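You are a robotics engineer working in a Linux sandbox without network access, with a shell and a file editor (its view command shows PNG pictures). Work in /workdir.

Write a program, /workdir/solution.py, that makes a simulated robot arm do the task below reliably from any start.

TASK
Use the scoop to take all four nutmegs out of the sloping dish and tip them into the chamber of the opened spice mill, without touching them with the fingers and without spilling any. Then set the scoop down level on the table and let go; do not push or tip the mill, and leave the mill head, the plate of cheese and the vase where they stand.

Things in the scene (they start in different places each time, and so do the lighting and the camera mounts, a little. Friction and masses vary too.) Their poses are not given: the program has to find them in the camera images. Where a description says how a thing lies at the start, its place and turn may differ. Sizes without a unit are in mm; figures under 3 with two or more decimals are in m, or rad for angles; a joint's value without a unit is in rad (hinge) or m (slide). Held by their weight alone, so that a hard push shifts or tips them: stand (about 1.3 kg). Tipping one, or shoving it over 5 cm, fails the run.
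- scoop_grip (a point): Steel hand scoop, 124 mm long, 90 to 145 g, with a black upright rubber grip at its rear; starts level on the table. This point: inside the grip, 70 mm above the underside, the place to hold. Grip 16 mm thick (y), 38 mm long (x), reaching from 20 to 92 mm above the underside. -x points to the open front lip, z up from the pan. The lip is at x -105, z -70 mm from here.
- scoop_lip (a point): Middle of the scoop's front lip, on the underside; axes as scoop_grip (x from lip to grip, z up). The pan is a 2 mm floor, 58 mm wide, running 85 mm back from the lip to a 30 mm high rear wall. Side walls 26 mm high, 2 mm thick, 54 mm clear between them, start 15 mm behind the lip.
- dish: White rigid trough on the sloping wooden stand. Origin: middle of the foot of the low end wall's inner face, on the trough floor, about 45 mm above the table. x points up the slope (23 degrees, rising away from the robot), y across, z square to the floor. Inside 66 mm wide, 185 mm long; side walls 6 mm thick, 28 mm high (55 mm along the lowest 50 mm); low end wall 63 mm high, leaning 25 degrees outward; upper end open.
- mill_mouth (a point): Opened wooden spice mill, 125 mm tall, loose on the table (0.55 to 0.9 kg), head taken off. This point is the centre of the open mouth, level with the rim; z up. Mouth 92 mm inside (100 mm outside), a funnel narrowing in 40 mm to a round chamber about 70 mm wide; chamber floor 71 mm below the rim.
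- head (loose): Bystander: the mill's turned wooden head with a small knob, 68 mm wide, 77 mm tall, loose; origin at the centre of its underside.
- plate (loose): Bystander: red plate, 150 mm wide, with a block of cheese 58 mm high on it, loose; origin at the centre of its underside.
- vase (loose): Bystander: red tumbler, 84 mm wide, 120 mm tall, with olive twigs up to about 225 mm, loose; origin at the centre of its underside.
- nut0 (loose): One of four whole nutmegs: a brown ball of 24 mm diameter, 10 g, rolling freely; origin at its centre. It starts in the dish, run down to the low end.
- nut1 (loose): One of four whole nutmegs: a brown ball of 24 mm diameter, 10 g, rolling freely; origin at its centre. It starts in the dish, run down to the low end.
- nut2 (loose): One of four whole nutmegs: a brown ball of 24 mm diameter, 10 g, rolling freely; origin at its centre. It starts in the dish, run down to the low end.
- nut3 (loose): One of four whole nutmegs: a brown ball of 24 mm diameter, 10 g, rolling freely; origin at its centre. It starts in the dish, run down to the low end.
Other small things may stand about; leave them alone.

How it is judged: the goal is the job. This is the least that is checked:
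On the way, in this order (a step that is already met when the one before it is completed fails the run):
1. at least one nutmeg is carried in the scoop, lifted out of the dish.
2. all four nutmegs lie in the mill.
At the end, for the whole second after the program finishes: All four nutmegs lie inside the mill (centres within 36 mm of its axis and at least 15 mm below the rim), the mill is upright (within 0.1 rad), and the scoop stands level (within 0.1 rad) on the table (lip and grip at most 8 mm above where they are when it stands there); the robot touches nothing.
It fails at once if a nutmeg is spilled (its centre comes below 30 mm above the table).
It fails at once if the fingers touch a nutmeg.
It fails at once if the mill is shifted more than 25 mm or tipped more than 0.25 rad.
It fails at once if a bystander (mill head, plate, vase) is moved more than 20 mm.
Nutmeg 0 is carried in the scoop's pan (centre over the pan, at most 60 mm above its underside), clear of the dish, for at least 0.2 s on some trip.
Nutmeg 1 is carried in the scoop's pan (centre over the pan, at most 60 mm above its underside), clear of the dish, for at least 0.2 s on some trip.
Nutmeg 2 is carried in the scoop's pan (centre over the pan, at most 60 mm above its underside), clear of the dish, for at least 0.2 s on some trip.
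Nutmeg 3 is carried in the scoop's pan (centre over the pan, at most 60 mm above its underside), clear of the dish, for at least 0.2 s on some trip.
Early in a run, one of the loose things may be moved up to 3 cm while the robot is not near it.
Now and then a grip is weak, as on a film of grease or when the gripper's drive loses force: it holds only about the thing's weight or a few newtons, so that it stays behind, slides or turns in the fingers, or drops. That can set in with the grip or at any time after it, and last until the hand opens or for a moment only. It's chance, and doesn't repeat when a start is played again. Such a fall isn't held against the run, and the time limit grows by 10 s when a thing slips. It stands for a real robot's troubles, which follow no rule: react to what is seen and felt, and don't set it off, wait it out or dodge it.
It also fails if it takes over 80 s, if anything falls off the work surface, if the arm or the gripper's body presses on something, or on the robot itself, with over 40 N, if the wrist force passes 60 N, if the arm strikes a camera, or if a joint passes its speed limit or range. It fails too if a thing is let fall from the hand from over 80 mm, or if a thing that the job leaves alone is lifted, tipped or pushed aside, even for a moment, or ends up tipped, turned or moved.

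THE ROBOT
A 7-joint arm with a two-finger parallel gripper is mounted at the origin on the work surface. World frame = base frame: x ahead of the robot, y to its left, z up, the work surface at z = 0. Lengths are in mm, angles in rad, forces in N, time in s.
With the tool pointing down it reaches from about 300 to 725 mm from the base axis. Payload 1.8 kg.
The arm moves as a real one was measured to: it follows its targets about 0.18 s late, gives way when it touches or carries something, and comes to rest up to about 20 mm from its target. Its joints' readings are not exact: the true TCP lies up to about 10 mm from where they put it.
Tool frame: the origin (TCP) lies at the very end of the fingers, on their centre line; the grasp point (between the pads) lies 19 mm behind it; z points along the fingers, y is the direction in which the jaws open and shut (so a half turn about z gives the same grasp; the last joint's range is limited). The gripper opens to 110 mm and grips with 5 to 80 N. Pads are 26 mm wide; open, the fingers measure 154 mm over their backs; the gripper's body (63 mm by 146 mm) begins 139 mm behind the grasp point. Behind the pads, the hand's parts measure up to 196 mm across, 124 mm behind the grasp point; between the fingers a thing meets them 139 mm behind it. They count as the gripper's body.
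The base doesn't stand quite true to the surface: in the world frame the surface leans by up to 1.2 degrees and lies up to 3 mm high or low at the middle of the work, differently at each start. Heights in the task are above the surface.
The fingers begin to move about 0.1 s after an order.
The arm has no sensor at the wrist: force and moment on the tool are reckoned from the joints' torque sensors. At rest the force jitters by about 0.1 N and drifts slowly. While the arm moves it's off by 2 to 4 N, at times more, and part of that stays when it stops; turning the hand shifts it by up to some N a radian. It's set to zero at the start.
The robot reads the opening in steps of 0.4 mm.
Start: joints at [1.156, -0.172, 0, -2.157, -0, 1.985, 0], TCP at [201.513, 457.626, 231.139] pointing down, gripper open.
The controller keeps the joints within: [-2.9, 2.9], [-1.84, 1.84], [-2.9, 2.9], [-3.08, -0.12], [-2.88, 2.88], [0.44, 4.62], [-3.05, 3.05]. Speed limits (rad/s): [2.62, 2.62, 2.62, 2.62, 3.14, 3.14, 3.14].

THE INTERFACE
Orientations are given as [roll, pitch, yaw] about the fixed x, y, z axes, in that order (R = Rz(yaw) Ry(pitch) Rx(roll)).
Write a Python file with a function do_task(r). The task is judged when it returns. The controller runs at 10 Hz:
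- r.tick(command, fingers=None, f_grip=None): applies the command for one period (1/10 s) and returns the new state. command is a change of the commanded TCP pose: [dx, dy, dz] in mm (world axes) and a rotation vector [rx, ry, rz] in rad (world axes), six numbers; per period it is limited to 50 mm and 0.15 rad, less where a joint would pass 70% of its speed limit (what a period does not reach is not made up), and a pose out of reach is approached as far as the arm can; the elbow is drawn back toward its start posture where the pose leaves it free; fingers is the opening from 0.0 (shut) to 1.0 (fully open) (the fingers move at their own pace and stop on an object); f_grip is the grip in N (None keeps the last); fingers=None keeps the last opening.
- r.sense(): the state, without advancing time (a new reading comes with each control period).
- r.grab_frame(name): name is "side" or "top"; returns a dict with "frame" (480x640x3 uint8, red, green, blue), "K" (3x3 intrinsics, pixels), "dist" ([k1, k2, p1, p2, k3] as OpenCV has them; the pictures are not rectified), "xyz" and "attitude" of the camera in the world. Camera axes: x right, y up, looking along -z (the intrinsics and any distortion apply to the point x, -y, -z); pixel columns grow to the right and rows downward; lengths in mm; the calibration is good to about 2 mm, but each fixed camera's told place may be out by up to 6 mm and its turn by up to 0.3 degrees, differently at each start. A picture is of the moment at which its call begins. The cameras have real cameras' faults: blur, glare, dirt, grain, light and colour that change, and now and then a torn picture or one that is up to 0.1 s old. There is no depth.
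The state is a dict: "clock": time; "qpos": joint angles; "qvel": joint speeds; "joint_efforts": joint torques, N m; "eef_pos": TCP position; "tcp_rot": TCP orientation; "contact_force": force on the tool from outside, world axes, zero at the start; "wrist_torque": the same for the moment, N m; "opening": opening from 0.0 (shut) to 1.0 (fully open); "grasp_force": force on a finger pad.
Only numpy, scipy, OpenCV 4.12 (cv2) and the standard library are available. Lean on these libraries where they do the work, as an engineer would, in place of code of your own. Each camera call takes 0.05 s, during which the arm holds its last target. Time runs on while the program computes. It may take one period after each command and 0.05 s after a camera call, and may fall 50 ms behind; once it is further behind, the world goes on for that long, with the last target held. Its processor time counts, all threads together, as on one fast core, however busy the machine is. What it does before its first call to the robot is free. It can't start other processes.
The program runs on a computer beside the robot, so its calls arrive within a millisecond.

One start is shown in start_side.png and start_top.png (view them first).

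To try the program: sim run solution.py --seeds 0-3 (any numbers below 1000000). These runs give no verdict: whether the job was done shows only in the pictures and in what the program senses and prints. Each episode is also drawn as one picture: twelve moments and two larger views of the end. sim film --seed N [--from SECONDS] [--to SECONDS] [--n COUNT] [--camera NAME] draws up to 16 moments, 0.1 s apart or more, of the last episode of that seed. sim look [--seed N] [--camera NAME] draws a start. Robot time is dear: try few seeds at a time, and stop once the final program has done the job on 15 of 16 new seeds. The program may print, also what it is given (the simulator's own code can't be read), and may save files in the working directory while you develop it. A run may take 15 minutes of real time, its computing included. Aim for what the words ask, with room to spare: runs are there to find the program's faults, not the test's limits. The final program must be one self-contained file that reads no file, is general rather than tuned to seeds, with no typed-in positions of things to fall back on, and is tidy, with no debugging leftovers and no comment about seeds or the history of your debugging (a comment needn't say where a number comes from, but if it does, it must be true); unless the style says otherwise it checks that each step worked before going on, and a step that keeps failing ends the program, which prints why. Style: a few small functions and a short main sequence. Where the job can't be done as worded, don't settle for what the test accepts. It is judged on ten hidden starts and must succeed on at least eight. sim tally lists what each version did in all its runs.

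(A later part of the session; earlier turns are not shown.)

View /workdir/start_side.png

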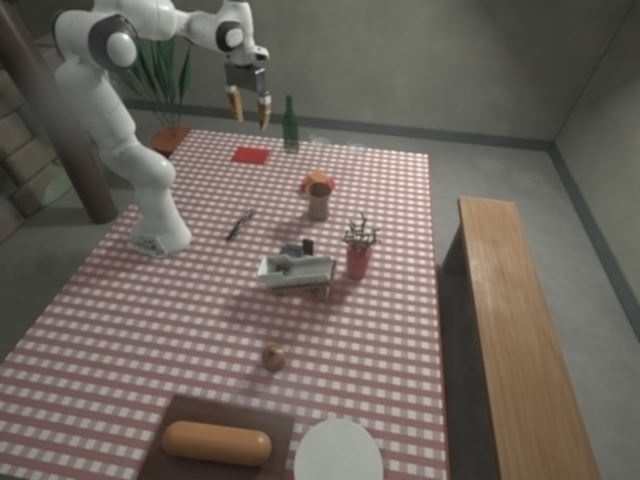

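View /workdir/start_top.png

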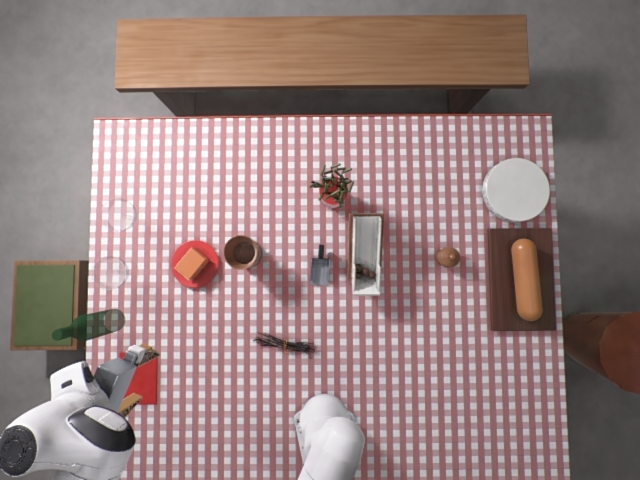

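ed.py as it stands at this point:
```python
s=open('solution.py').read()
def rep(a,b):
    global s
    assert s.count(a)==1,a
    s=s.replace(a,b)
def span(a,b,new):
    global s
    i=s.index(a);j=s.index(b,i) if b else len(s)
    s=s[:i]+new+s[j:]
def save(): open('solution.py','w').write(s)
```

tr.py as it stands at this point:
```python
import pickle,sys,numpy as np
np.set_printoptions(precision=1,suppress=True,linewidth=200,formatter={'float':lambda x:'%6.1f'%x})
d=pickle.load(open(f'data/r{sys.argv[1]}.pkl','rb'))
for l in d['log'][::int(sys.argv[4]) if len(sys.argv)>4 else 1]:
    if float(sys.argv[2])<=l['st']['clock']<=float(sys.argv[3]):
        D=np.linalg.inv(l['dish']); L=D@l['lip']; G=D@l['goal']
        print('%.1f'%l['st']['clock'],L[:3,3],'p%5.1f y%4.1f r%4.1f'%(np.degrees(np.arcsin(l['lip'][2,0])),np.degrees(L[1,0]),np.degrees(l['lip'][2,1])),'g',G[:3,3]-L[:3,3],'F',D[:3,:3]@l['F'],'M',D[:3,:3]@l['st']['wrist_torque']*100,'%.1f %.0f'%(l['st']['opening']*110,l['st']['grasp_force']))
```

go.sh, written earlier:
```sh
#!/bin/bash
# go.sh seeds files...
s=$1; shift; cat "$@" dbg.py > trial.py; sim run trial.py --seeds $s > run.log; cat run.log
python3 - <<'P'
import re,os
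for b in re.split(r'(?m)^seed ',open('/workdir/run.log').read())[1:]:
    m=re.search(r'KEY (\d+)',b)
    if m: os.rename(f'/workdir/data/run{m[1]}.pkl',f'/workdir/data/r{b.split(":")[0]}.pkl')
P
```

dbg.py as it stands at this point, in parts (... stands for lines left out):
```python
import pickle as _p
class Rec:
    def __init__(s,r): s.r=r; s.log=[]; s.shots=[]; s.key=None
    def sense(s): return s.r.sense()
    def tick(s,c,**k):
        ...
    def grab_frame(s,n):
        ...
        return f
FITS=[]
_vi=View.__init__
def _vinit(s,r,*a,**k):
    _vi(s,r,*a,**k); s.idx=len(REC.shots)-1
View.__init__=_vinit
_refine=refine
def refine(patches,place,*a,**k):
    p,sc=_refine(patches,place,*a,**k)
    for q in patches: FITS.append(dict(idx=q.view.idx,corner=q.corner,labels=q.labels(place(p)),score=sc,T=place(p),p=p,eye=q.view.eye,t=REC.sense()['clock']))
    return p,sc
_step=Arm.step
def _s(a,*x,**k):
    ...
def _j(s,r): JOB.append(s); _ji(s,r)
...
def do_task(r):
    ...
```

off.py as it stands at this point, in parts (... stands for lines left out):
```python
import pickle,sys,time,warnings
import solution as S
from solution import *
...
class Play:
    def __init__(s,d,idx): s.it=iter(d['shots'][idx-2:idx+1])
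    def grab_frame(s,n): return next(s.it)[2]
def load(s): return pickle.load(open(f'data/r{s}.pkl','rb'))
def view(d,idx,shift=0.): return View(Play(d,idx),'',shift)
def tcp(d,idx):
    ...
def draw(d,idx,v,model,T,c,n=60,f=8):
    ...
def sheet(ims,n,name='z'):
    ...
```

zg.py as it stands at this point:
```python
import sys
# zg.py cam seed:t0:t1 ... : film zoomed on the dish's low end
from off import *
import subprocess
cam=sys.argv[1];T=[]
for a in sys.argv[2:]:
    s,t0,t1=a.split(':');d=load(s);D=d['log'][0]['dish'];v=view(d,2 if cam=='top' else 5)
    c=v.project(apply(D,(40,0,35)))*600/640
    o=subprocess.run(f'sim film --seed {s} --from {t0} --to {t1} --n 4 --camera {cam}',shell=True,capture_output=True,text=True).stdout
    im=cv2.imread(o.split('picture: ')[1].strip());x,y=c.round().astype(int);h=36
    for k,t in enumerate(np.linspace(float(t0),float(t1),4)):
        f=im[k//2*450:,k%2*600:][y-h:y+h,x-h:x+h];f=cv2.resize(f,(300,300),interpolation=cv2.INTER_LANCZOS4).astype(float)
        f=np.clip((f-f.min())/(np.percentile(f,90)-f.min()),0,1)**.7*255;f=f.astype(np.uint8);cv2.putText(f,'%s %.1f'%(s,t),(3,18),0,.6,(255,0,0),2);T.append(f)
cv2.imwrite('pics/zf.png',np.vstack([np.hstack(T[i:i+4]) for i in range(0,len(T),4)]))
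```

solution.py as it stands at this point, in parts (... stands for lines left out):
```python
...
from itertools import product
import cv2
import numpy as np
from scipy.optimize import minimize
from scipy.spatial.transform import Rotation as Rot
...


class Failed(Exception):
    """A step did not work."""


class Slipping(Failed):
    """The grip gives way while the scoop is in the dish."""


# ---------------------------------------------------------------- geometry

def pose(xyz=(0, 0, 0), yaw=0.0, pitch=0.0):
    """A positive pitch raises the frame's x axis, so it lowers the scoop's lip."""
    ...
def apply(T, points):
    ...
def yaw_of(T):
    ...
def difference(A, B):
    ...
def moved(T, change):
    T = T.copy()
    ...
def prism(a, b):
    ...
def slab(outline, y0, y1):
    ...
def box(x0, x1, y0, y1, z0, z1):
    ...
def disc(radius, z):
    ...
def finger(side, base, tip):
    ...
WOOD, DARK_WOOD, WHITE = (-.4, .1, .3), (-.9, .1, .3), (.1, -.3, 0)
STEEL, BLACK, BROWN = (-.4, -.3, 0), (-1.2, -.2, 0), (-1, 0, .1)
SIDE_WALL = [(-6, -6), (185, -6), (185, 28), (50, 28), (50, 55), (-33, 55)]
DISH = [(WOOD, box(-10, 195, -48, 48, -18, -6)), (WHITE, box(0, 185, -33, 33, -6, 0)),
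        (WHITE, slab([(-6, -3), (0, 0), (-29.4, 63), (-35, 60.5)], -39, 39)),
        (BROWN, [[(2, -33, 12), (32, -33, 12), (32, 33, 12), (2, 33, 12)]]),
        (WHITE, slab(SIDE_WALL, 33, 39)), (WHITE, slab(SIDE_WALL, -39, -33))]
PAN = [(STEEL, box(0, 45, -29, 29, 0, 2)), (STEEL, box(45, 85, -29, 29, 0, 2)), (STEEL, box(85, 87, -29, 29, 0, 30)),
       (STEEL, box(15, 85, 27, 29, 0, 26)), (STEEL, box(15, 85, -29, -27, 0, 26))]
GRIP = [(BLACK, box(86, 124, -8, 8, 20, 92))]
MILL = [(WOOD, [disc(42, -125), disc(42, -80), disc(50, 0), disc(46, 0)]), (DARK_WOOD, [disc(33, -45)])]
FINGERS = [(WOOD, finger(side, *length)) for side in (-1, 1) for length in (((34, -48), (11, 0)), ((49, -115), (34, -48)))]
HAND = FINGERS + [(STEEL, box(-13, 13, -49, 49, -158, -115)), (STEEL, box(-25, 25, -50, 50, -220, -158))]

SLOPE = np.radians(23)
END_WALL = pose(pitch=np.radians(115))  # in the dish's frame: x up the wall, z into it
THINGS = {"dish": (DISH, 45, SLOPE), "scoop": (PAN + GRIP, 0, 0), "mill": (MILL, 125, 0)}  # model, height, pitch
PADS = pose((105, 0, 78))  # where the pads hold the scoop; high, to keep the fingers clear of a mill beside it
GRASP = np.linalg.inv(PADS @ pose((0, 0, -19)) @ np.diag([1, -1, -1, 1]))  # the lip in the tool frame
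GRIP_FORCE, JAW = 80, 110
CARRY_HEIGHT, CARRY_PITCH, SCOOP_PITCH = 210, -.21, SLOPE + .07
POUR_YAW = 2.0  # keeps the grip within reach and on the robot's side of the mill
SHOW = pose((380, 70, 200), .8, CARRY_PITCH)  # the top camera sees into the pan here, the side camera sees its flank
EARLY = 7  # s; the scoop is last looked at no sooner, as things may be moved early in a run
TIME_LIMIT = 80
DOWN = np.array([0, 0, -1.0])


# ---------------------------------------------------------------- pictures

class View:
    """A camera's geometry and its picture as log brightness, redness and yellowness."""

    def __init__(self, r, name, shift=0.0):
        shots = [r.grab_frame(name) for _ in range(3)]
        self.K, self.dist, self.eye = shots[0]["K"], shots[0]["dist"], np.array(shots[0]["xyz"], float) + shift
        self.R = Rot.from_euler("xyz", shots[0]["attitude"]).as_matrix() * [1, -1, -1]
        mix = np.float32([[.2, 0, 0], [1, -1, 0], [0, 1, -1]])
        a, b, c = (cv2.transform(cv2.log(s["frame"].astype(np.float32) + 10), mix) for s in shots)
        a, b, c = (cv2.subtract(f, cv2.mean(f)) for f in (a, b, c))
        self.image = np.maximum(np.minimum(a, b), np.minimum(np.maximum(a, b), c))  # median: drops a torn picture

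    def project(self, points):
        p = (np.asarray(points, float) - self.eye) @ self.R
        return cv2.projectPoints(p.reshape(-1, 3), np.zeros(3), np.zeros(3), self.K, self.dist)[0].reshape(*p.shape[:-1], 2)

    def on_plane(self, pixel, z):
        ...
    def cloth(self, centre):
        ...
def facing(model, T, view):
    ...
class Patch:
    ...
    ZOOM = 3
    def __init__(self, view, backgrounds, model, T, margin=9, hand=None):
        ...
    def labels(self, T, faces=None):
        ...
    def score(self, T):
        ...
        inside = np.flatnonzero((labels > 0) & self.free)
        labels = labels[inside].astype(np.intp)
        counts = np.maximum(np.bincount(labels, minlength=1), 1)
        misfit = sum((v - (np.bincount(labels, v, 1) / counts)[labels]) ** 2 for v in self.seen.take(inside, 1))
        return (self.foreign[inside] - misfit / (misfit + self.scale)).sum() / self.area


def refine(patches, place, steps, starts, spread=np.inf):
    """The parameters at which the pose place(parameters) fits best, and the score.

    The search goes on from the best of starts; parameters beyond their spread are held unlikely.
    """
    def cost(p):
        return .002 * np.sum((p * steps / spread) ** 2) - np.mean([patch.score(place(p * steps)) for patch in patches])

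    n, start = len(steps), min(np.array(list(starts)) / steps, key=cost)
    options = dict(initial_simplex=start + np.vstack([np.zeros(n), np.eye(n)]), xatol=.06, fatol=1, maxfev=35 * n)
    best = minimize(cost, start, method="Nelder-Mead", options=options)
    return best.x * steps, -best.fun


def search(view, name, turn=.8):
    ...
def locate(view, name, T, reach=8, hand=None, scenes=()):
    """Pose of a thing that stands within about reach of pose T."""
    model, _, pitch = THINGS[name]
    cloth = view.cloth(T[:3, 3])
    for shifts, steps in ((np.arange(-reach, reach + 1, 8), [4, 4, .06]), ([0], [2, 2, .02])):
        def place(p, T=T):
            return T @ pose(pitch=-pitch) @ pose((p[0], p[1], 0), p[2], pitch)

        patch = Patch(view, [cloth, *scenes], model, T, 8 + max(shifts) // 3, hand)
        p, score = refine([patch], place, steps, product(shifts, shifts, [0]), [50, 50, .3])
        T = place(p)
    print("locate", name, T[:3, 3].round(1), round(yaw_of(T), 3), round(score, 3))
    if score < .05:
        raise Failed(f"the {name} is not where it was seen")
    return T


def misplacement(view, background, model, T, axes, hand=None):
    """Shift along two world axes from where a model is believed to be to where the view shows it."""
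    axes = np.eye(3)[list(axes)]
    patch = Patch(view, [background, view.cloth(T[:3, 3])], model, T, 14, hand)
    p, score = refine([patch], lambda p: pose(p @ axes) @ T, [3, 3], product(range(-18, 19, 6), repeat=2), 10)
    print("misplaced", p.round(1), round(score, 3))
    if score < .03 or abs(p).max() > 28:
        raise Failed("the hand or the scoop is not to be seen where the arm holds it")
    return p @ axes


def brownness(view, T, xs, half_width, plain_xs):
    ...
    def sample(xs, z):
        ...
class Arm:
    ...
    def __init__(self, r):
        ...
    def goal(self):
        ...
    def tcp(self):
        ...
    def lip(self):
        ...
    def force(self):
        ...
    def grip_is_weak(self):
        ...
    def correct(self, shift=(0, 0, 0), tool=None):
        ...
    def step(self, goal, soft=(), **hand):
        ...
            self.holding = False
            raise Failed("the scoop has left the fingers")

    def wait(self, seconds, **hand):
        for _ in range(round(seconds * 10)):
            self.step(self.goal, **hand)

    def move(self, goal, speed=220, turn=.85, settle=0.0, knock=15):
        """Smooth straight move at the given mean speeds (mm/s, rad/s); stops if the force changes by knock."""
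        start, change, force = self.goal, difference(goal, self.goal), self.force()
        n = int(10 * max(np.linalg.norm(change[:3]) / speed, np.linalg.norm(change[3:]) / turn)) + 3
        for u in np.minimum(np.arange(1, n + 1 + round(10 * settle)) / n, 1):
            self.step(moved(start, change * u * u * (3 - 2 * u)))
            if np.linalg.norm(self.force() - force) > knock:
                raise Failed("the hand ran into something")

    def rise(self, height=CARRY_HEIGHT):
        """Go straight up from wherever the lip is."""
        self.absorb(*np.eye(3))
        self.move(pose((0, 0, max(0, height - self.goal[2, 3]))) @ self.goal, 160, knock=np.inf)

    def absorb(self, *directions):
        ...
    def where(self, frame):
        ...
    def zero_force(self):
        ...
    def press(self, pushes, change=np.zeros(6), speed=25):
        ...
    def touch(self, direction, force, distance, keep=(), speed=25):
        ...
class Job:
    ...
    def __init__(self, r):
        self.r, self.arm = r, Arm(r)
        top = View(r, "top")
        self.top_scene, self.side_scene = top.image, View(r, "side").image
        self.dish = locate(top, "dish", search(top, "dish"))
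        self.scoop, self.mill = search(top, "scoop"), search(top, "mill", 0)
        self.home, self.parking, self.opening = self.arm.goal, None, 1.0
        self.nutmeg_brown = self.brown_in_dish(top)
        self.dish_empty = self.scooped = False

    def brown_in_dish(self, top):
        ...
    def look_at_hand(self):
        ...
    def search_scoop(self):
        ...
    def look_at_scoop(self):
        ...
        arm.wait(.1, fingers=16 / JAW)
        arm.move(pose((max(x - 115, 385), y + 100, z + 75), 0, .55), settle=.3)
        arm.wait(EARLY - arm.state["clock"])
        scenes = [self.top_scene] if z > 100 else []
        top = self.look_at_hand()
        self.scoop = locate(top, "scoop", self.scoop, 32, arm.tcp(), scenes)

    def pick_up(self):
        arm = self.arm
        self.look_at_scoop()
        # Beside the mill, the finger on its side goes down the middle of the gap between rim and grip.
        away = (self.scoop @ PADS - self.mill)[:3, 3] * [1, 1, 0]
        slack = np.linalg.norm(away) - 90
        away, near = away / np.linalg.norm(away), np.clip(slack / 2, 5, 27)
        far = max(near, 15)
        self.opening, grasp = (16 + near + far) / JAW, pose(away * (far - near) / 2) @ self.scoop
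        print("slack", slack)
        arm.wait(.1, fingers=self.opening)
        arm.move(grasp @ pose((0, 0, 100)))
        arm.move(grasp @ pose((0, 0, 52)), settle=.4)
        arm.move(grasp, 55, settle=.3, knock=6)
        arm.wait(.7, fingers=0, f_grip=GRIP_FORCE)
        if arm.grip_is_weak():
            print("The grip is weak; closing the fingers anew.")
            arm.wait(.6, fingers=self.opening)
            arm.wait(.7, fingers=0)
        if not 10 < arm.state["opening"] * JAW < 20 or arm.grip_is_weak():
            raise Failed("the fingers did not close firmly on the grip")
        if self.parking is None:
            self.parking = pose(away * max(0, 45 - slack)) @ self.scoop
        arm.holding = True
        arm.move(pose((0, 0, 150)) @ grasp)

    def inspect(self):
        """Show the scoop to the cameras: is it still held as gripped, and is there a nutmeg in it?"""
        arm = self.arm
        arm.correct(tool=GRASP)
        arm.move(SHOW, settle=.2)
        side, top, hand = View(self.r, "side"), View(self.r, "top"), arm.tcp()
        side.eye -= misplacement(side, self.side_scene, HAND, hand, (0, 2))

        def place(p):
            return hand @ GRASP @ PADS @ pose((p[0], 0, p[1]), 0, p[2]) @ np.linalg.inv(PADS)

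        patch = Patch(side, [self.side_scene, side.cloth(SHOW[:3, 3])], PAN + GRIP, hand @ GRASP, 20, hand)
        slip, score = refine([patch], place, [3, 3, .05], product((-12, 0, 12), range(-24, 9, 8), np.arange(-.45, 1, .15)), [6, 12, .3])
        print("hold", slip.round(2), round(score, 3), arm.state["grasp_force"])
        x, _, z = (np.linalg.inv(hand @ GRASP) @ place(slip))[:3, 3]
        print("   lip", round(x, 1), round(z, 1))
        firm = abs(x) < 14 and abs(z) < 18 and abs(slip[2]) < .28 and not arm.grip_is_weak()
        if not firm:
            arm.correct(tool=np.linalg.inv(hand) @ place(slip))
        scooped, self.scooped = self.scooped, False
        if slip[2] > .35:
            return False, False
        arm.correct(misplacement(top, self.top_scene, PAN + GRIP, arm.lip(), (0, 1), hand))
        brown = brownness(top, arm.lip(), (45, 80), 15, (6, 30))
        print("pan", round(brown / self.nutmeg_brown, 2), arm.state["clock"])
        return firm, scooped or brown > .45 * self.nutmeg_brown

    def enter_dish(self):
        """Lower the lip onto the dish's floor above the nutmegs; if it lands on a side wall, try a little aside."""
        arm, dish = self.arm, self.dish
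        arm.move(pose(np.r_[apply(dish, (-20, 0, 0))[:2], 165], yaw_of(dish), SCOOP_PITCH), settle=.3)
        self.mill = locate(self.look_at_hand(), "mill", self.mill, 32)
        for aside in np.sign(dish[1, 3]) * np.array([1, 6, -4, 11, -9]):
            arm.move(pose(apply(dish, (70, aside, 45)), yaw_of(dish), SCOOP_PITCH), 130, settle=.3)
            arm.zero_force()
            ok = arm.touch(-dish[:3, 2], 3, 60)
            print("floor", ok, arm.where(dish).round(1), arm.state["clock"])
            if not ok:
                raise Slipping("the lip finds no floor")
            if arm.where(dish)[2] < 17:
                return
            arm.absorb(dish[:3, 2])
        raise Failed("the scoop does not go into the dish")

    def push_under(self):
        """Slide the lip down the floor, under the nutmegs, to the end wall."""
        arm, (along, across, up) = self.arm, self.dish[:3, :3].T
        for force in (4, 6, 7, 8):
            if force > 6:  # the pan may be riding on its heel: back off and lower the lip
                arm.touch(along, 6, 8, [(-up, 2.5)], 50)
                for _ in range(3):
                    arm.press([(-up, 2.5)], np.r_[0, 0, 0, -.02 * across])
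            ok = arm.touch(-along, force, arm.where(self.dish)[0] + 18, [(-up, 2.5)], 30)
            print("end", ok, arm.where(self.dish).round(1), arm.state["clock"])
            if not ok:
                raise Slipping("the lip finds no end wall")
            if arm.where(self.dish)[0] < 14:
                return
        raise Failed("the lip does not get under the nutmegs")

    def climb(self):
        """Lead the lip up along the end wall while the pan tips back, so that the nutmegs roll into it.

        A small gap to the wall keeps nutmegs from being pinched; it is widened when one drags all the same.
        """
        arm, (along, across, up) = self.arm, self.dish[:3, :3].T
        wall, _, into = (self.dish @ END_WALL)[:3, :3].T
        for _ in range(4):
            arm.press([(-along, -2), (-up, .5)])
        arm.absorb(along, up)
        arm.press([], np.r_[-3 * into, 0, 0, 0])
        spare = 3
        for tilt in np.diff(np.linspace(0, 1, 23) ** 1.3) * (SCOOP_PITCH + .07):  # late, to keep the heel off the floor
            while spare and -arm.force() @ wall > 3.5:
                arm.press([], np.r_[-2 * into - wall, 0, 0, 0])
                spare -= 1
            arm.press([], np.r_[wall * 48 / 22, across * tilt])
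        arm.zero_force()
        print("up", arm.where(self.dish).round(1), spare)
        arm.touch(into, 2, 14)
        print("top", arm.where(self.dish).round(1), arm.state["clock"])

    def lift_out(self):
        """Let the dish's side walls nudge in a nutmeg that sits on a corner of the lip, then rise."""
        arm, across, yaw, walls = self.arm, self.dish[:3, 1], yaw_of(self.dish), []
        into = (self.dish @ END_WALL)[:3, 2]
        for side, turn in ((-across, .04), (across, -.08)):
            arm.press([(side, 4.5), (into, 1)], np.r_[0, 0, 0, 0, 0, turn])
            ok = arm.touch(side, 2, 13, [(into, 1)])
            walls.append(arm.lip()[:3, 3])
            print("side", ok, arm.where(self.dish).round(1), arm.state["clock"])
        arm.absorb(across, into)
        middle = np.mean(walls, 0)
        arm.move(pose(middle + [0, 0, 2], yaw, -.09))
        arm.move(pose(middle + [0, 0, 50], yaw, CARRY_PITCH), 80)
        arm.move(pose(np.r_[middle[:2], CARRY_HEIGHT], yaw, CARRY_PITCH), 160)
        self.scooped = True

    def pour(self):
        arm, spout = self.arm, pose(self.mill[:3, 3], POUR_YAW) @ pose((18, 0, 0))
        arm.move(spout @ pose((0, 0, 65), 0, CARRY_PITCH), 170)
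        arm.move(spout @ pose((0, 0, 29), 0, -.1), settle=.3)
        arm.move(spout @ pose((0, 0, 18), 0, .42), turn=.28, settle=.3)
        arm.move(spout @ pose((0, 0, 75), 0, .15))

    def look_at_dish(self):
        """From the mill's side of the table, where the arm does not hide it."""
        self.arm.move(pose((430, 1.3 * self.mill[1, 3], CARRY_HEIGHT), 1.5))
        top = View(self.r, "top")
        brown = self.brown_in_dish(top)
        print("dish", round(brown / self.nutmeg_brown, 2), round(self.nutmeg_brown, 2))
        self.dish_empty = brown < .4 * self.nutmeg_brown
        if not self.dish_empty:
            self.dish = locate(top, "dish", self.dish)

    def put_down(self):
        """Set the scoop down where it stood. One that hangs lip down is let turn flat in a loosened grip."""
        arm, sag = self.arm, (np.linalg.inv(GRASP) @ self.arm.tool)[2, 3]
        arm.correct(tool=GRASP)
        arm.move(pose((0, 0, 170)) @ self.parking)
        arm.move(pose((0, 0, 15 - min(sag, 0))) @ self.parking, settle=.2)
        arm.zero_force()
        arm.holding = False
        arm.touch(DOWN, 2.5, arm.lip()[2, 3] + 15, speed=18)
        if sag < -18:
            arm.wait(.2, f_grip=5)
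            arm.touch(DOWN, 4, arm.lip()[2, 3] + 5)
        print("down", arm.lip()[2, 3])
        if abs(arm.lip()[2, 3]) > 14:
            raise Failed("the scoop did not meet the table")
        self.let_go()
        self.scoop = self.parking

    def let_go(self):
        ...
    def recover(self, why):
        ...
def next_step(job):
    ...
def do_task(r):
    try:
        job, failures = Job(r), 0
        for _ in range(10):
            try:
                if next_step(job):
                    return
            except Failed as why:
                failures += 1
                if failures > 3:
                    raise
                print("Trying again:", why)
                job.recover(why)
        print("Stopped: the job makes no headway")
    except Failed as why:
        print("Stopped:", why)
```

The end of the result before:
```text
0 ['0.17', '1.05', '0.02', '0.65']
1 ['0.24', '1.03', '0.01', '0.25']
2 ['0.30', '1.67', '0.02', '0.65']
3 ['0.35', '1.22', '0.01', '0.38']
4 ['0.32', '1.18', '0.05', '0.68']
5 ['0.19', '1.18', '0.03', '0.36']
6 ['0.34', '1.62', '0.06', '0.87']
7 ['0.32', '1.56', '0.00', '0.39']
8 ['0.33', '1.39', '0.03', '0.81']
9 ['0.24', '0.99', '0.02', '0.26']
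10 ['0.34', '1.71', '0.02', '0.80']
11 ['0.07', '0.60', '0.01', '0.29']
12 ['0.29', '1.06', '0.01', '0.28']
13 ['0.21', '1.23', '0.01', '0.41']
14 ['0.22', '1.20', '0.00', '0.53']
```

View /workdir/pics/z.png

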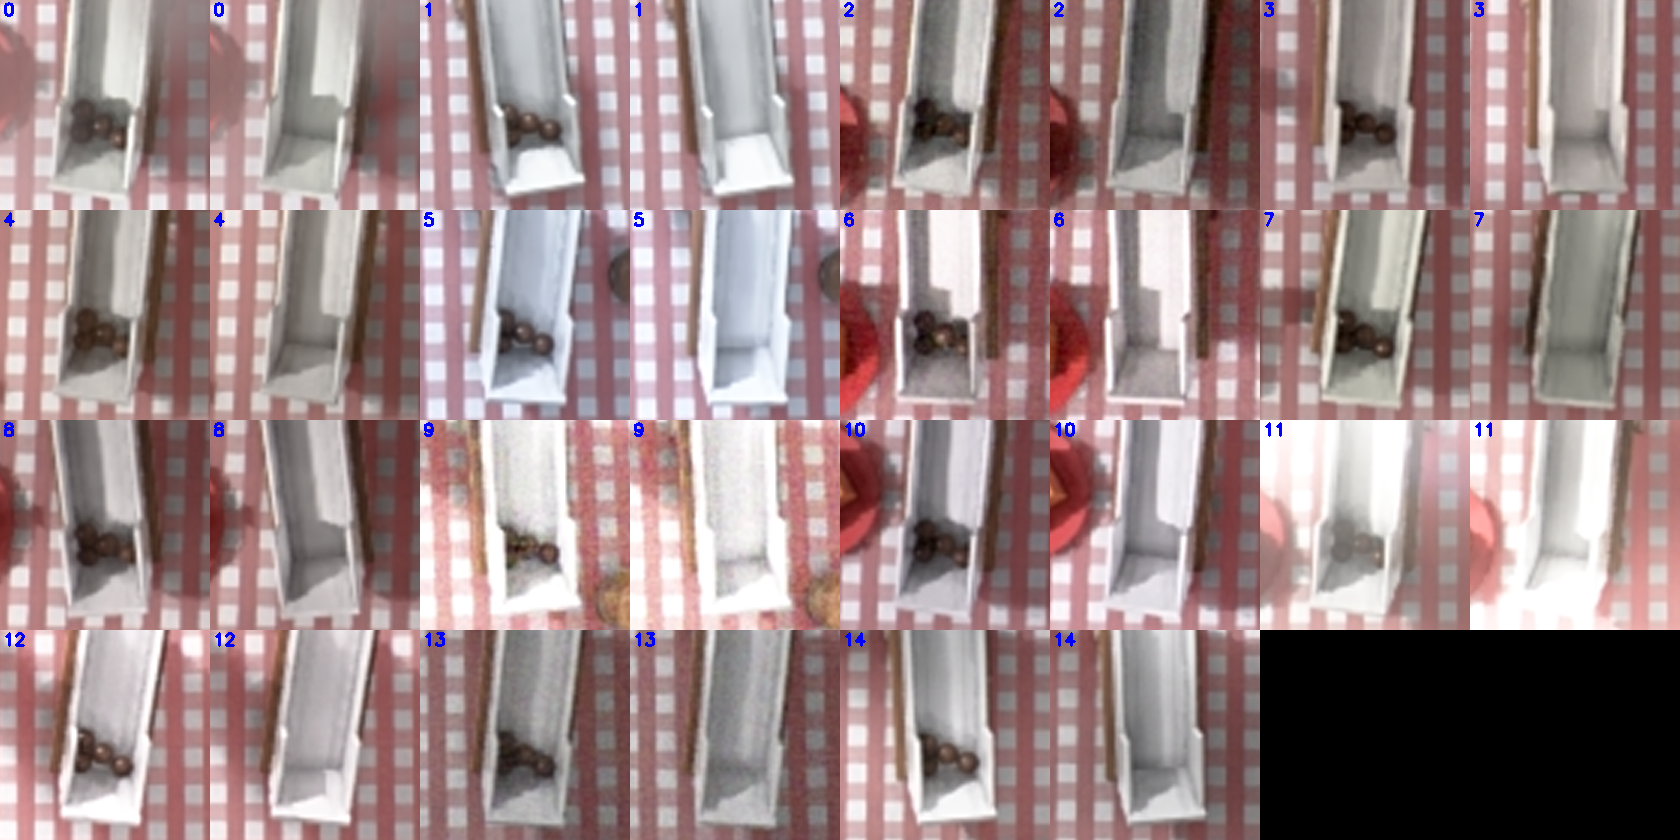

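```bash
cd /workdir && python3 - <<'E'
from ed import *
rep("self.nutmeg_brown = self.brown_in_dish(top)","self.nutmeg_brown = max(self.brown_in_dish(top), .15)  # glare can pale the nutmegs for a while")
rep("brown > .45 * self","brown > .55 * self")
rep("abs(x) < 14 and abs(z) < 18","abs(x) < 19 and abs(z) < 22")
rep("def move(self, goal, speed=220","def move(self, goal, speed=250")
rep("self.goal, 160, knock=np.inf","self.goal, 200, knock=np.inf")
rep("        self.dish_empty = self.scooped = False\n","        self.dish_empty = self.scooped = False\n        self.asides = np.sign(self.dish[1, 3]) * np.array([1, 6, -4, 11, -9])\n")
rep("for aside in np.sign(dish[1, 3]) * np.array([1, 6, -4, 11, -9]):","for aside in self.asides:")
rep("SCOOP_PITCH), 130, settle=.3)","SCOOP_PITCH), 130, settle=.1)")
rep("[2] < 17:\n","[2] < 17:\n                self.asides += aside - self.asides[0]\n")
rep("        for force in (4, 6, 7, 8):\n","""        for _ in range(7):
            arm.press([(-up, 2.5)], np.r_[-5 * along, 0, 0, 0])
        for force in (4, 6, 7, 8):
""")
rep("self.parking, settle=.2)","self.parking)")
save()
E
cat > emu.py <<'E'

# dev only: weak grip from time T0 until the hand opens
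_do0=do_task
class Weak:
    def __init__(s,r): s.r=r; s.on=0
    def grab_frame(s,n): return s.r.grab_frame(n)
    def fake(s,st):
        if s.on==1 and GREASE: st=dict(st,grasp_force=80.)
        return st
    def sense(s): return s.fake(s.r.sense())
    def tick(s,c,fingers=None,f_grip=None):
        t=s.r.sense()['clock']
        if s.on==0 and t>T0: s.on=1; print('EMU weak',t)
        if s.on==1 and fingers: s.on=2; f_grip=80; print('EMU over',t)
        if s.on==1: f_grip=5
        return s.fake(s.r.tick(c,fingers=fingers,f_grip=f_grip))
def do_task(r): _do0(Weak(r))
E
echo "T0,GREASE=21,False" > e1.py; ./go.sh 15 solution.py emu.py e1.py | grep -v drawn; echo "T0,GREASE=18,True" > e1.py; ./go.sh 16 solution.py emu.py e1.py | grep -v drawn
```

```text
seed 15: ran (71.08 s, 1.43 s of it while the program computed)
  peaks (forces smoothed over 0.04 s; joint_speed as a share of its limit): {'wrist_N': 7.06, 'joint_speed': 0.53}
  printed:
    locate dish [525.3 178.   45. ] -0.142 0.127
    misplaced [-5.2 -1.1] 0.139
    locate scoop [473.   18.6   0. ] 0.082 0.181
    slack 155.12780713761285
    misplaced [ 1.5 12.5] 0.131
    hold [1.04 0.07 0.07] 0.19 79.9265302400454
       lip 6.7 -7.0
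    misplaced [1.8 9.8] 0.139
    pan 0.03 13.3917
    misplaced [-1.5 -7.7] 0.112
    locate mill [ 599.2 -220.8  125. ] 0.022 0.183
    floor True [70.8  0.2  1.7] 19.8333
    EMU weak 21.0333
    Trying again: the grip has lost its force
    EMU over 21.1333
    misplaced [ 0.6 -4. ] 0.131
    locate scoop [553.5 168.8  57.4] -0.087 0.158
    slack 296.0341420665907
    misplaced [-0.4 10.2] 0.122
    hold [0.34 0.54 0.05] 0.187 79.99568119610558
       lip 4.1 -4.2
    misplaced [ 0.2 10.1] 0.152
    pan 0.02 33.5
    misplaced [-1.2 -6.7] 0.118
    locate mill [ 599.2 -220.9  125. ] 0.013 0.183
    floor True [70.4  0.7 -0.2] 39.6667
    end True [ 4.1 -1.5  0.4] 43.0667
    up [-10.   -1.   39.9] 3
    top [-17.2  -0.8  43.2] 47.0667
    side True [-16.6  -5.   43.3] 47.9667
    side True [-17.6   1.7  43.7] 49.2667
    misplaced [-0.   8.5] 0.134
    hold [ 2.32 -1.98  0.04] 0.194 79.9993359489963
       lip 5.5 -6.0
    misplaced [-2.1  5.1] 0.119
    pan 0.97 52.8667
    dish 0.08 0.22
    misplaced [1.5 2. ] 0.121
    hold [-0.86 -3.7   0.06] 0.19 80.00000304284185
       lip 4.0 -9.8
    misplaced [1.7 1.2] 0.134
    pan 0.03 62.3
    down -2.262982603508192
    misplaced [-2.  -3.8] 0.133
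    locate scoop [471.6  17.1   0. ] 0.09 0.177
    KEY 431088 end 69.7
1 run
seed 16: stopped at 80.00 s: out of time (80.0 s, 1.21 s of it while the program computed)
  peaks (forces smoothed over 0.04 s; joint_speed as a share of its limit): {'wrist_N': 7.09, 'joint_speed': 0.47}
  printed:
    locate dish [ 495.5 -203.6   45. ] -0.045 0.169
    misplaced [-9.  -6.7] 0.147
    locate scoop [374.   15.1   0. ] -0.035 0.17
    slack 98.33533902372952
    misplaced [ 1.  -2.2] 0.153
    hold [-1.49  6.93  0.06] 0.151 79.45636289416143
       lip 3.2 1.0
    misplaced [2.6 6.5] 0.146
    pan 0.07 13.6833
    misplaced [-2.7  2.1] 0.126
    locate mill [574.5 173.7 125. ] 0.036 0.169
    EMU weak 18.0167
    floor True [71.3 -0.7 23. ] 19.1167
    floor True [67.  -4.6 24.2] 21.2167
    floor True [70.7  3.8 -5. ] 24.5167
    end True [32.1  4.5 -4.8] 26.6167
    end True [31.9  4.3 -5. ] 26.9167
    end True [29.2  3.  -7.3] 30.7167
    end True [ 16.2   3.  -12.6] 34.8167
    Trying again: the lip does not get under the nutmegs
    dish 0.8 0.28
    locate dish [ 495.5 -203.5   45. ] -0.044 0.16
    misplaced [ 0.4 -2. ] 0.155
    hold [-2.44 10.06 -0.  ] 0.154 80.0
       lip -2.7 10.4
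    misplaced [-0.5 -3.6] 0.127
    pan 0.03 39.6417
    misplaced [1.7 2.8] 0.13
    locate mill [575.7 175.  125. ] 0.052 0.168
    floor True [71.4  4.8 -8. ] 46.2083
    end True [10.6  4.1 -7.2] 50.0083
    up [-3.6  3.8 37.5] 3
    top [-3.8  3.7 38.3] 53.7083
    side True [-4.7 -3.8 39. ] 55.0083
    side True [-7.   3.4 38.2] 56.7083
    misplaced [-0.2 -1.9] 0.167
    hold [-2.87  6.06  0.03] 0.152 80.0
       lip -0.8 3.3
    misplaced [0.7 0.5] 0.141
    pan 0.86 60.3083
    dish 0.73 0.28
    locate dish [ 495.5 -203.5   45. ] -0.044 0.165
    misplaced [-0.4 -0.1] 0.156
    hold [-1.24  6.12  0.11] 0.156 80.0
       lip 7.7 -4.7
    misplaced [0.8 0.2] 0.145
    pan 0.06 68.55
    misplaced [-1.9  1.7] 0.131
    locate mill [575.7 175.  125. ] 0.112 0.167
    floor True [72.8  4.  -5.8] 75.3083
    end True [ 9.5  4.1 -4.9] 77.9083
    KEY 442930
    Exception ignored in: <_io.TextIOWrapper mode='rw' encoding='UTF-8'>
    Traceback (most recent call last):
    BrokenPipeError: [Errno 32] Broken pipe
1 run
```

```bash
cd /workdir && python3 - <<'E'
import re
s=open('solution.py').read()
s=re.sub(r'(?m)^ *print\("(locate|misplaced|hold|   lip|pan|floor|end|top|up|side|dish|down|slack)".*\n','',s)
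open('solution.py','w').write(s)
from ed import *
span("    def push_under","    def climb",'''    def push_under(self):
        """Slide the lip down the floor, under the nutmegs, to the end wall."""
        arm, (along, _, up) = self.arm, self.dish[:3, :3].T
        on_floor = [(-up, 2.5)]
        for _ in range(7):
            arm.press(on_floor, np.r_[-5 * along, 0, 0, 0])
        for force in (4, 6, 7.5):
            if not arm.touch(-along, force, arm.where(self.dish)[0] + 18, on_floor, 30):
                raise Slipping("the lip finds no end wall")
            if arm.where(self.dish)[0] < 14:
                return
        raise Slipping("the lip does not get under the nutmegs")

''')
rep('''            ok = arm.touch(-dish[:3, 2], 3, 60)
            if not ok:
''','''            if not arm.touch(-dish[:3, 2], 3, 60):
''')
rep("            ok = arm.touch(side","            arm.touch(side")
rep('"""The grip gives way while the scoop is in the dish."""','"""The scoop gives way in the fingers while it is in the dish."""')
rep("def __init__(self, r, name, shift=0.0):","def __init__(self, r, name):")
rep('float) + shift\n','float)\n')
rep('''FINGERS = [(WOOD, finger(side, *length)) for side in (-1, 1) for length in (((34, -48), (11, 0)), ((49, -115), (34, -48)))]
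''','''FINGERS = [(WOOD, finger(side, *length)) for side in (-1, 1)
           for length in (((34, -48), (11, 0)), ((49, -115), (34, -48)))]
''')
rep('''        return cv2.projectPoints(p.reshape(-1, 3), np.zeros(3), np.zeros(3), self.K, self.dist)[0].reshape(*p.shape[:-1], 2)
''','''        pixels = cv2.projectPoints(p.reshape(-1, 3), np.zeros(3), np.zeros(3), self.K, self.dist)[0]
        return pixels.reshape(*p.shape[:-1], 2)
''')
span("    def inspect(self):","    def enter_dish",'''    def check_hold(self, side):
        """Whether the scoop is held as it was gripped, and how far it has turned lip down, from the side view."""
        arm, hand = self.arm, self.arm.tcp()
        side.eye -= misplacement(side, self.side_scene, HAND, hand, (0, 2))

        def slipped(p):
            return PADS @ pose((p[0], 0, p[1]), 0, p[2]) @ np.linalg.inv(PADS)

        gripped = hand @ GRASP
        patch = Patch(side, [self.side_scene, side.cloth(SHOW[:3, 3])], PAN + GRIP, gripped, 20, hand)
        starts = product((-12, 0, 12), range(-24, 9, 8), np.arange(-.45, 1, .15))
        slip, _ = refine([patch], lambda p: gripped @ slipped(p), [3, 3, .05], starts, [6, 12, .3])
        x, _, z = slipped(slip)[:3, 3]
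        firm = abs(x) < 19 and abs(z) < 22 and abs(slip[2]) < .28 and not arm.grip_is_weak()
        if not firm:
            arm.correct(tool=GRASP @ slipped(slip))
        return firm, slip[2]

    def inspect(self):
        """Show the scoop to the cameras: is it still held firmly, and is there something to pour?"""
        arm = self.arm
        arm.correct(tool=GRASP)
        arm.move(SHOW, settle=.2)
        side, top, hand = View(self.r, "side"), View(self.r, "top"), arm.tcp()
        firm, droop = self.check_hold(side)
        scooped, self.scooped = self.scooped, False
        if droop > .35:
            return False, False
        arm.correct(misplacement(top, self.top_scene, PAN + GRIP, arm.lip(), (0, 1), hand))
        return firm, scooped or brownness(top, arm.lip(), (45, 80), 15, (6, 30)) > .55 * self.nutmeg_brown

''')
rep('''        brown = self.brown_in_dish(top)
        self.dish_empty = brown <''','''        self.dish_empty = self.brown_in_dish(top) <''')
rep('''        """From the mill's side of the table, where the arm does not hide it."""''','''        """See whether the dish is empty, with the arm on the mill's side of the table so as not to hide it."""''')
rep('''    def pour(self):
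''','''    def pour(self):
        """Hold the lip just above the mill's mouth and tip the pan slowly."""
''')
rep('''    def pick_up(self):
''','''    def pick_up(self):
        """Grip the scoop from above and lift it."""
''')
rep('''        for tilt in np.diff(np.linspace(0, 1, 23) ** 1.3) * (SCOOP_PITCH + .07):  # late, to keep the heel off the floor
''','''        # The tilt comes late, which keeps the pan's heel off the floor.
        for tilt in np.diff(np.linspace(0, 1, 23) ** 1.3) * (SCOOP_PITCH + .07):
''')
rep('''                if next_step(job):
''','''                if next_step(job):
                    print("Done: the dish and the pan are empty, and the scoop is set down.")
''')
rep("TIME_LIMIT = 80\n","TIME_LIMIT = 80  # s\n")
# one patch is all that refine is ever given
rep("def refine(patches, place","def refine(patch, place")
rep("np.mean([patch.score(place(p * steps)) for patch in patches])","patch.score(place(p * steps))")
import ed; ed.s=ed.s.replace("refine([patch],","refine(patch,")
save()
E
sed -i 's/def refine(patches,place/def refine(q,place/; s/_refine(patches,/_refine(q,/; s/for q in patches: FITS/FITS/' dbg.py
sed -i "s/s.it),'',shift)/XX/; s/View(Play(d,idx),'',shift)/View(Play(d,idx),'')/" off.py
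cat >> dbg.py <<'E'
def _wrap(n):
    f=getattr(Job,n)
    def g(s,*a):
        try: o=f(s,*a)
        finally: print('  ',n,round(s.arm.state['clock'],1),s.arm.where(s.dish).round(1))
        return o
    setattr(Job,n,g)
for n in 'pick_up inspect enter_dish push_under climb lift_out pour put_down'.split(): _wrap(n)
E
awk 'length>120' solution.py; python3 -m pyflakes solution.py 2>&1 | head; grep -n "print" solution.py
echo "T0,GREASE=18,True" > e1.py; ./go.sh 16 solution.py emu.py e1.py | grep -v drawn;  echo "T0,GREASE=26.5,False" > e1.py; ./go.sh 17 solution.py emu.py e1.py | grep -v drawn; ./go.sh 7 solution.py | grep -v drawn
```

```text
433:            print("The grip is weak; closing the fingers anew.")
606:        print("The scoop has shifted in the fingers; gripping it anew.")
617:                    print("Done: the dish and the pan are empty, and the scoop is set down.")
623:                print("Trying again:", why)
625:        print("Stopped: the job makes no headway")
627:        print("Stopped:", why)
seed 16: ran (51.36 s, 0.86 s of it while the program computed)
  peaks (forces smoothed over 0.04 s; joint_speed as a share of its limit): {'wrist_N': 12.26, 'joint_speed': 0.47}
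  printed:
       pick_up 12.1 [-85.2 211.9 129. ]
       inspect 13.6 [-51.6 274.9 192. ]
    EMU weak 18.1
       enter_dish 20.6 [70.3 -0.4 -6.4]
       push_under 24.0 [ 9.3 -1.  -5.6]
       climb 28.2 [-14.8  -0.6  38.5]
       lift_out 32.2 [ 27.4  -4.8 143.4]
       inspect 33.8 [-61.3 260.3 194.9]
       pour 39.6 [100.5 400.2 106.5]
       inspect 42.0 [-57.2 273.6 189.1]
    EMU over 46.95
       put_down 48.5 [-81.6 215.6 145.1]
    Done: the dish and the pan are empty, and the scoop is set down.
    KEY 442930 end 50.1
1 run
seed 17: ran (55.83 s, 1.12 s of it while the program computed)
  peaks (forces smoothed over 0.04 s; joint_speed as a share of its limit): {'wrist_N': 6.99, 'joint_speed': 0.6}
  printed:
       pick_up 12.2 [  39.1 -205.5   80.2]
       inspect 13.2 [ 26.1 -97.6 151.5]
       enter_dish 19.4 [68.7  0.9  3.7]
       push_under 22.7 [-0.7  1.   4.5]
    EMU weak 26.5583
       climb 26.7 [-23.1   0.1  45.9]
       lift_out 26.7 [-23.1   0.1  45.9]
    Trying again: the grip has lost its force
    EMU over 26.6583
       pick_up 37.1 [ 64.9   9.3 118.8]
       inspect 38.7 [  40.9 -101.6  199.9]
       pour 44.7 [ 162.1 -340.8   83.7]
       inspect 47.4 [  36.2 -109.6  193.2]
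       put_down 52.9 [  40.1 -208.2   94.1]
    Done: the dish and the pan are empty, and the scoop is set down.
    KEY 460671 end 54.5
1 run
seed 7: ran (76.83 s, 1.07 s of it while the program computed)
  peaks (forces smoothed over 0.04 s; joint_speed as a share of its limit): {'wrist_N': 6.38, 'joint_speed': 0.51}
  printed:
       pick_up 12.2 [-45.3 136.7 113.3]
       inspect 13.8 [-36.4 215.5 185.6]
       enter_dish 19.8 [68.7  0.9  0.6]
       push_under 23.3 [-0.  -0.8  0.3]
       climb 27.4 [-24.6  -0.1  44.8]
       lift_out 31.8 [ 26.9  -0.7 154.6]
       inspect 33.3 [-46.6 204.6 188. ]
       pour 39.1 [ 99.6 394.1 105.9]
       inspect 41.5 [-41.  217.9 183.7]
       enter_dish 47.6 [68.9  0.5  1.1]
       push_under 51.2 [-1.2  1.2  1.5]
       climb 55.2 [-24.7   0.8  45.1]
       lift_out 60.0 [ 26.1  -0.8 154.7]
       inspect 61.5 [-44.9 207.2 187.1]
       pour 67.3 [100.2 395.3 105.7]
       inspect 69.6 [-42.7 217.6 184. ]
       put_down 75.5 [-40.9 137.4 128.2]
    Done: the dish and the pan are empty, and the scoop is set down.
    KEY 413366 end 75.5
1 run
```

```bash
cd /workdir && python3 chk.py 16 17 7; cp pics/z.png pics/a.png; sed -i 's/apply(D,(40,0,35))/apply(D,(20,0,50))/; s/h=36/h=32/' zg.py; python3 zg.py side 7:26:29 7:29.6:31.4 17:26.6:35.6 17:36.2:37.7; python3 tr.py 7 26.4 31 2
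```

View /workdir/pics/a.png

View /workdir/pics/zf.png

```text
16 dish low [0.7 0. ] high [0. 0.] mill [0. 0.]
17 dish low [0.7 0. ] high [0. 0.] mill [-0.6 -0.4]
26.5 [ -15.8   -1.7   40.5] p -4.3 y 0.0 r 0.1 g [  -5.4    1.3    2.9] F [   1.0    0.2    0.5] M [ -18.1  -34.9    1.7] 13.7 80
26.7 [ -15.7   -1.8   40.6] p -4.3 y-0.0 r 0.1 g [  -8.3    1.4    1.5] F [   1.0    0.1   -0.3] M [ -20.0  -39.9    1.4] 13.7 80
26.9 [ -16.5   -1.7   41.3] p -4.3 y-0.0 r 0.1 g [ -10.5    1.2   -0.5] F [   1.8   -0.6   -0.3] M [ -31.7  -52.2    4.8] 13.7 80
27.1 [ -21.0   -0.9   43.6] p -4.6 y 0.0 r 0.1 g [  -8.6    0.5   -4.1] F [   0.7   -0.7   -0.5] M [ -31.9  -41.0    8.7] 13.7 80
27.3 [ -24.6   -0.1   45.2] p -4.6 y-0.0 r 0.1 g [  -8.0   -0.3   -7.1] F [   3.0   -1.6   -0.6] M [ -48.8  -82.6    6.2] 13.7 80
27.5 [ -24.6   -0.2   44.7] p -4.3 y-0.0 r 0.0 g [  -7.8   -2.8   -6.5] F [   3.4   -0.8    1.2] M [ -31.2  -47.2   -1.9] 13.7 80
27.7 [ -24.3   -0.2   44.9] p -4.3 y 0.4 r-0.2 g [  -6.1   -7.5   -5.8] F [   3.0   -1.1    0.9] M [ -37.5  -46.8    1.4] 13.7 80
27.9 [ -24.2   -0.9   44.8] p -4.2 y 0.7 r-0.2 g [  -4.4  -11.8   -4.9] F [   3.0   -0.4    1.0] M [  -6.4  -58.6  -30.2] 13.7 80
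28.1 [ -23.8   -4.3   44.6] p -4.1 y 1.4 r-0.2 g [  -3.3  -12.5   -3.9] F [   2.4   -0.1    0.8] M [  -3.6  -58.1  -26.4] 13.7 80
28.3 [ -23.8   -6.3   44.5] p -4.1 y 1.6 r-0.1 g [  -1.9  -13.5   -3.1] F [   2.8    3.5    1.5] M [  88.7  -57.8  -95.8] 13.7 80
28.5 [ -23.8   -6.7   44.5] p -4.1 y 1.8 r-0.1 g [  -0.3  -11.0   -2.4] F [   2.6    3.1    1.6] M [  79.6  -50.9  -89.3] 13.7 80
28.7 [ -23.4   -6.7   44.7] p -3.9 y 0.3 r 0.2 g [   0.3   -6.0   -2.2] F [   1.1    3.2   -1.2] M [  73.3  -77.6  -73.9] 13.7 80
28.9 [ -23.6   -6.3   44.6] p -3.9 y-0.4 r 0.2 g [   0.1   -1.4   -2.3] F [   0.3    0.5   -0.3] M [ -20.5  -26.2   12.0] 13.7 80
29.1 [ -24.2   -4.9   43.9] p -4.0 y-1.2 r 0.1 g [  -0.1    1.5   -1.9] F [   1.6    0.3   -0.6] M [ -28.2  -40.4   11.0] 13.7 80
29.3 [ -24.1   -3.7   43.8] p -4.0 y-1.8 r 0.1 g [   0.0    4.6   -1.7] F [   1.6   -0.2   -0.2] M [ -38.4  -50.2   18.4] 13.7 80
29.5 [ -23.6   -0.4   43.5] p -4.0 y-2.1 r 0.1 g [  -0.3    4.9   -1.3] F [   1.2    0.4   -0.6] M [ -24.2  -38.9    9.1] 13.7 80
29.7 [ -23.4    2.4   43.0] p -4.1 y-1.9 r-0.1 g [  -0.9    6.0   -1.0] F [  -0.0   -2.0    0.1] M [ -80.5  -25.5   56.2] 13.7 80
29.9 [ -23.3    2.5   43.0] p -4.1 y-1.8 r-0.2 g [   0.3   -1.2    0.3] F [  -0.1   -2.9    0.1] M [ -95.0  -18.1   67.0] 13.7 80
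30.1 [ -23.3    2.4   42.8] p -4.1 y-1.8 r-0.2 g [   0.5   -4.4    2.7] F [  -0.9   -2.0    0.5] M [ -75.9   -1.5   55.0] 13.7 80
30.3 [ -22.1    2.3   41.2] p -4.2 y-1.7 r-0.3 g [   1.7   -4.3   10.0] F [  -1.4   -2.1    0.6] M [ -66.2    6.1   48.0] 13.7 80
30.5 [ -20.7    1.8   47.7] p -5.7 y-1.0 r-0.1 g [   5.8   -3.7   16.2] F [  -0.6   -0.6   -0.7] M [ -46.3  -35.0   27.2] 13.7 80
30.7 [ -15.2    0.8   63.8] p -7.9 y-0.6 r 0.1 g [   6.3   -2.8   14.5] F [  -1.0    0.6   -1.1] M [ -30.0  -32.4   19.6] 13.7 80
30.9 [  -7.4    0.2   78.0] p -9.7 y-0.2 r 0.0 g [   2.7   -2.1   10.3] F [   0.9   -0.5   -1.3] M [ -46.0  -61.2   18.2] 13.7 80
Traceback (most recent call last):
  File "/workdir/chk.py", line 19, in <module>
    with contextlib.redirect_stdout(io.StringIO()): M=locate(view(d,tops[-1]),'mill',mills[-1])
                                                      ~~~~~~^^^^^^^^^^^^^^^^^^^^^^^^^^^^^^^^^^^
  File "/workdir/solution.py", line 239, in locate
    raise Failed(f"the {name} is not where it was seen")
solution.Failed: the mill is not where it was seen
```

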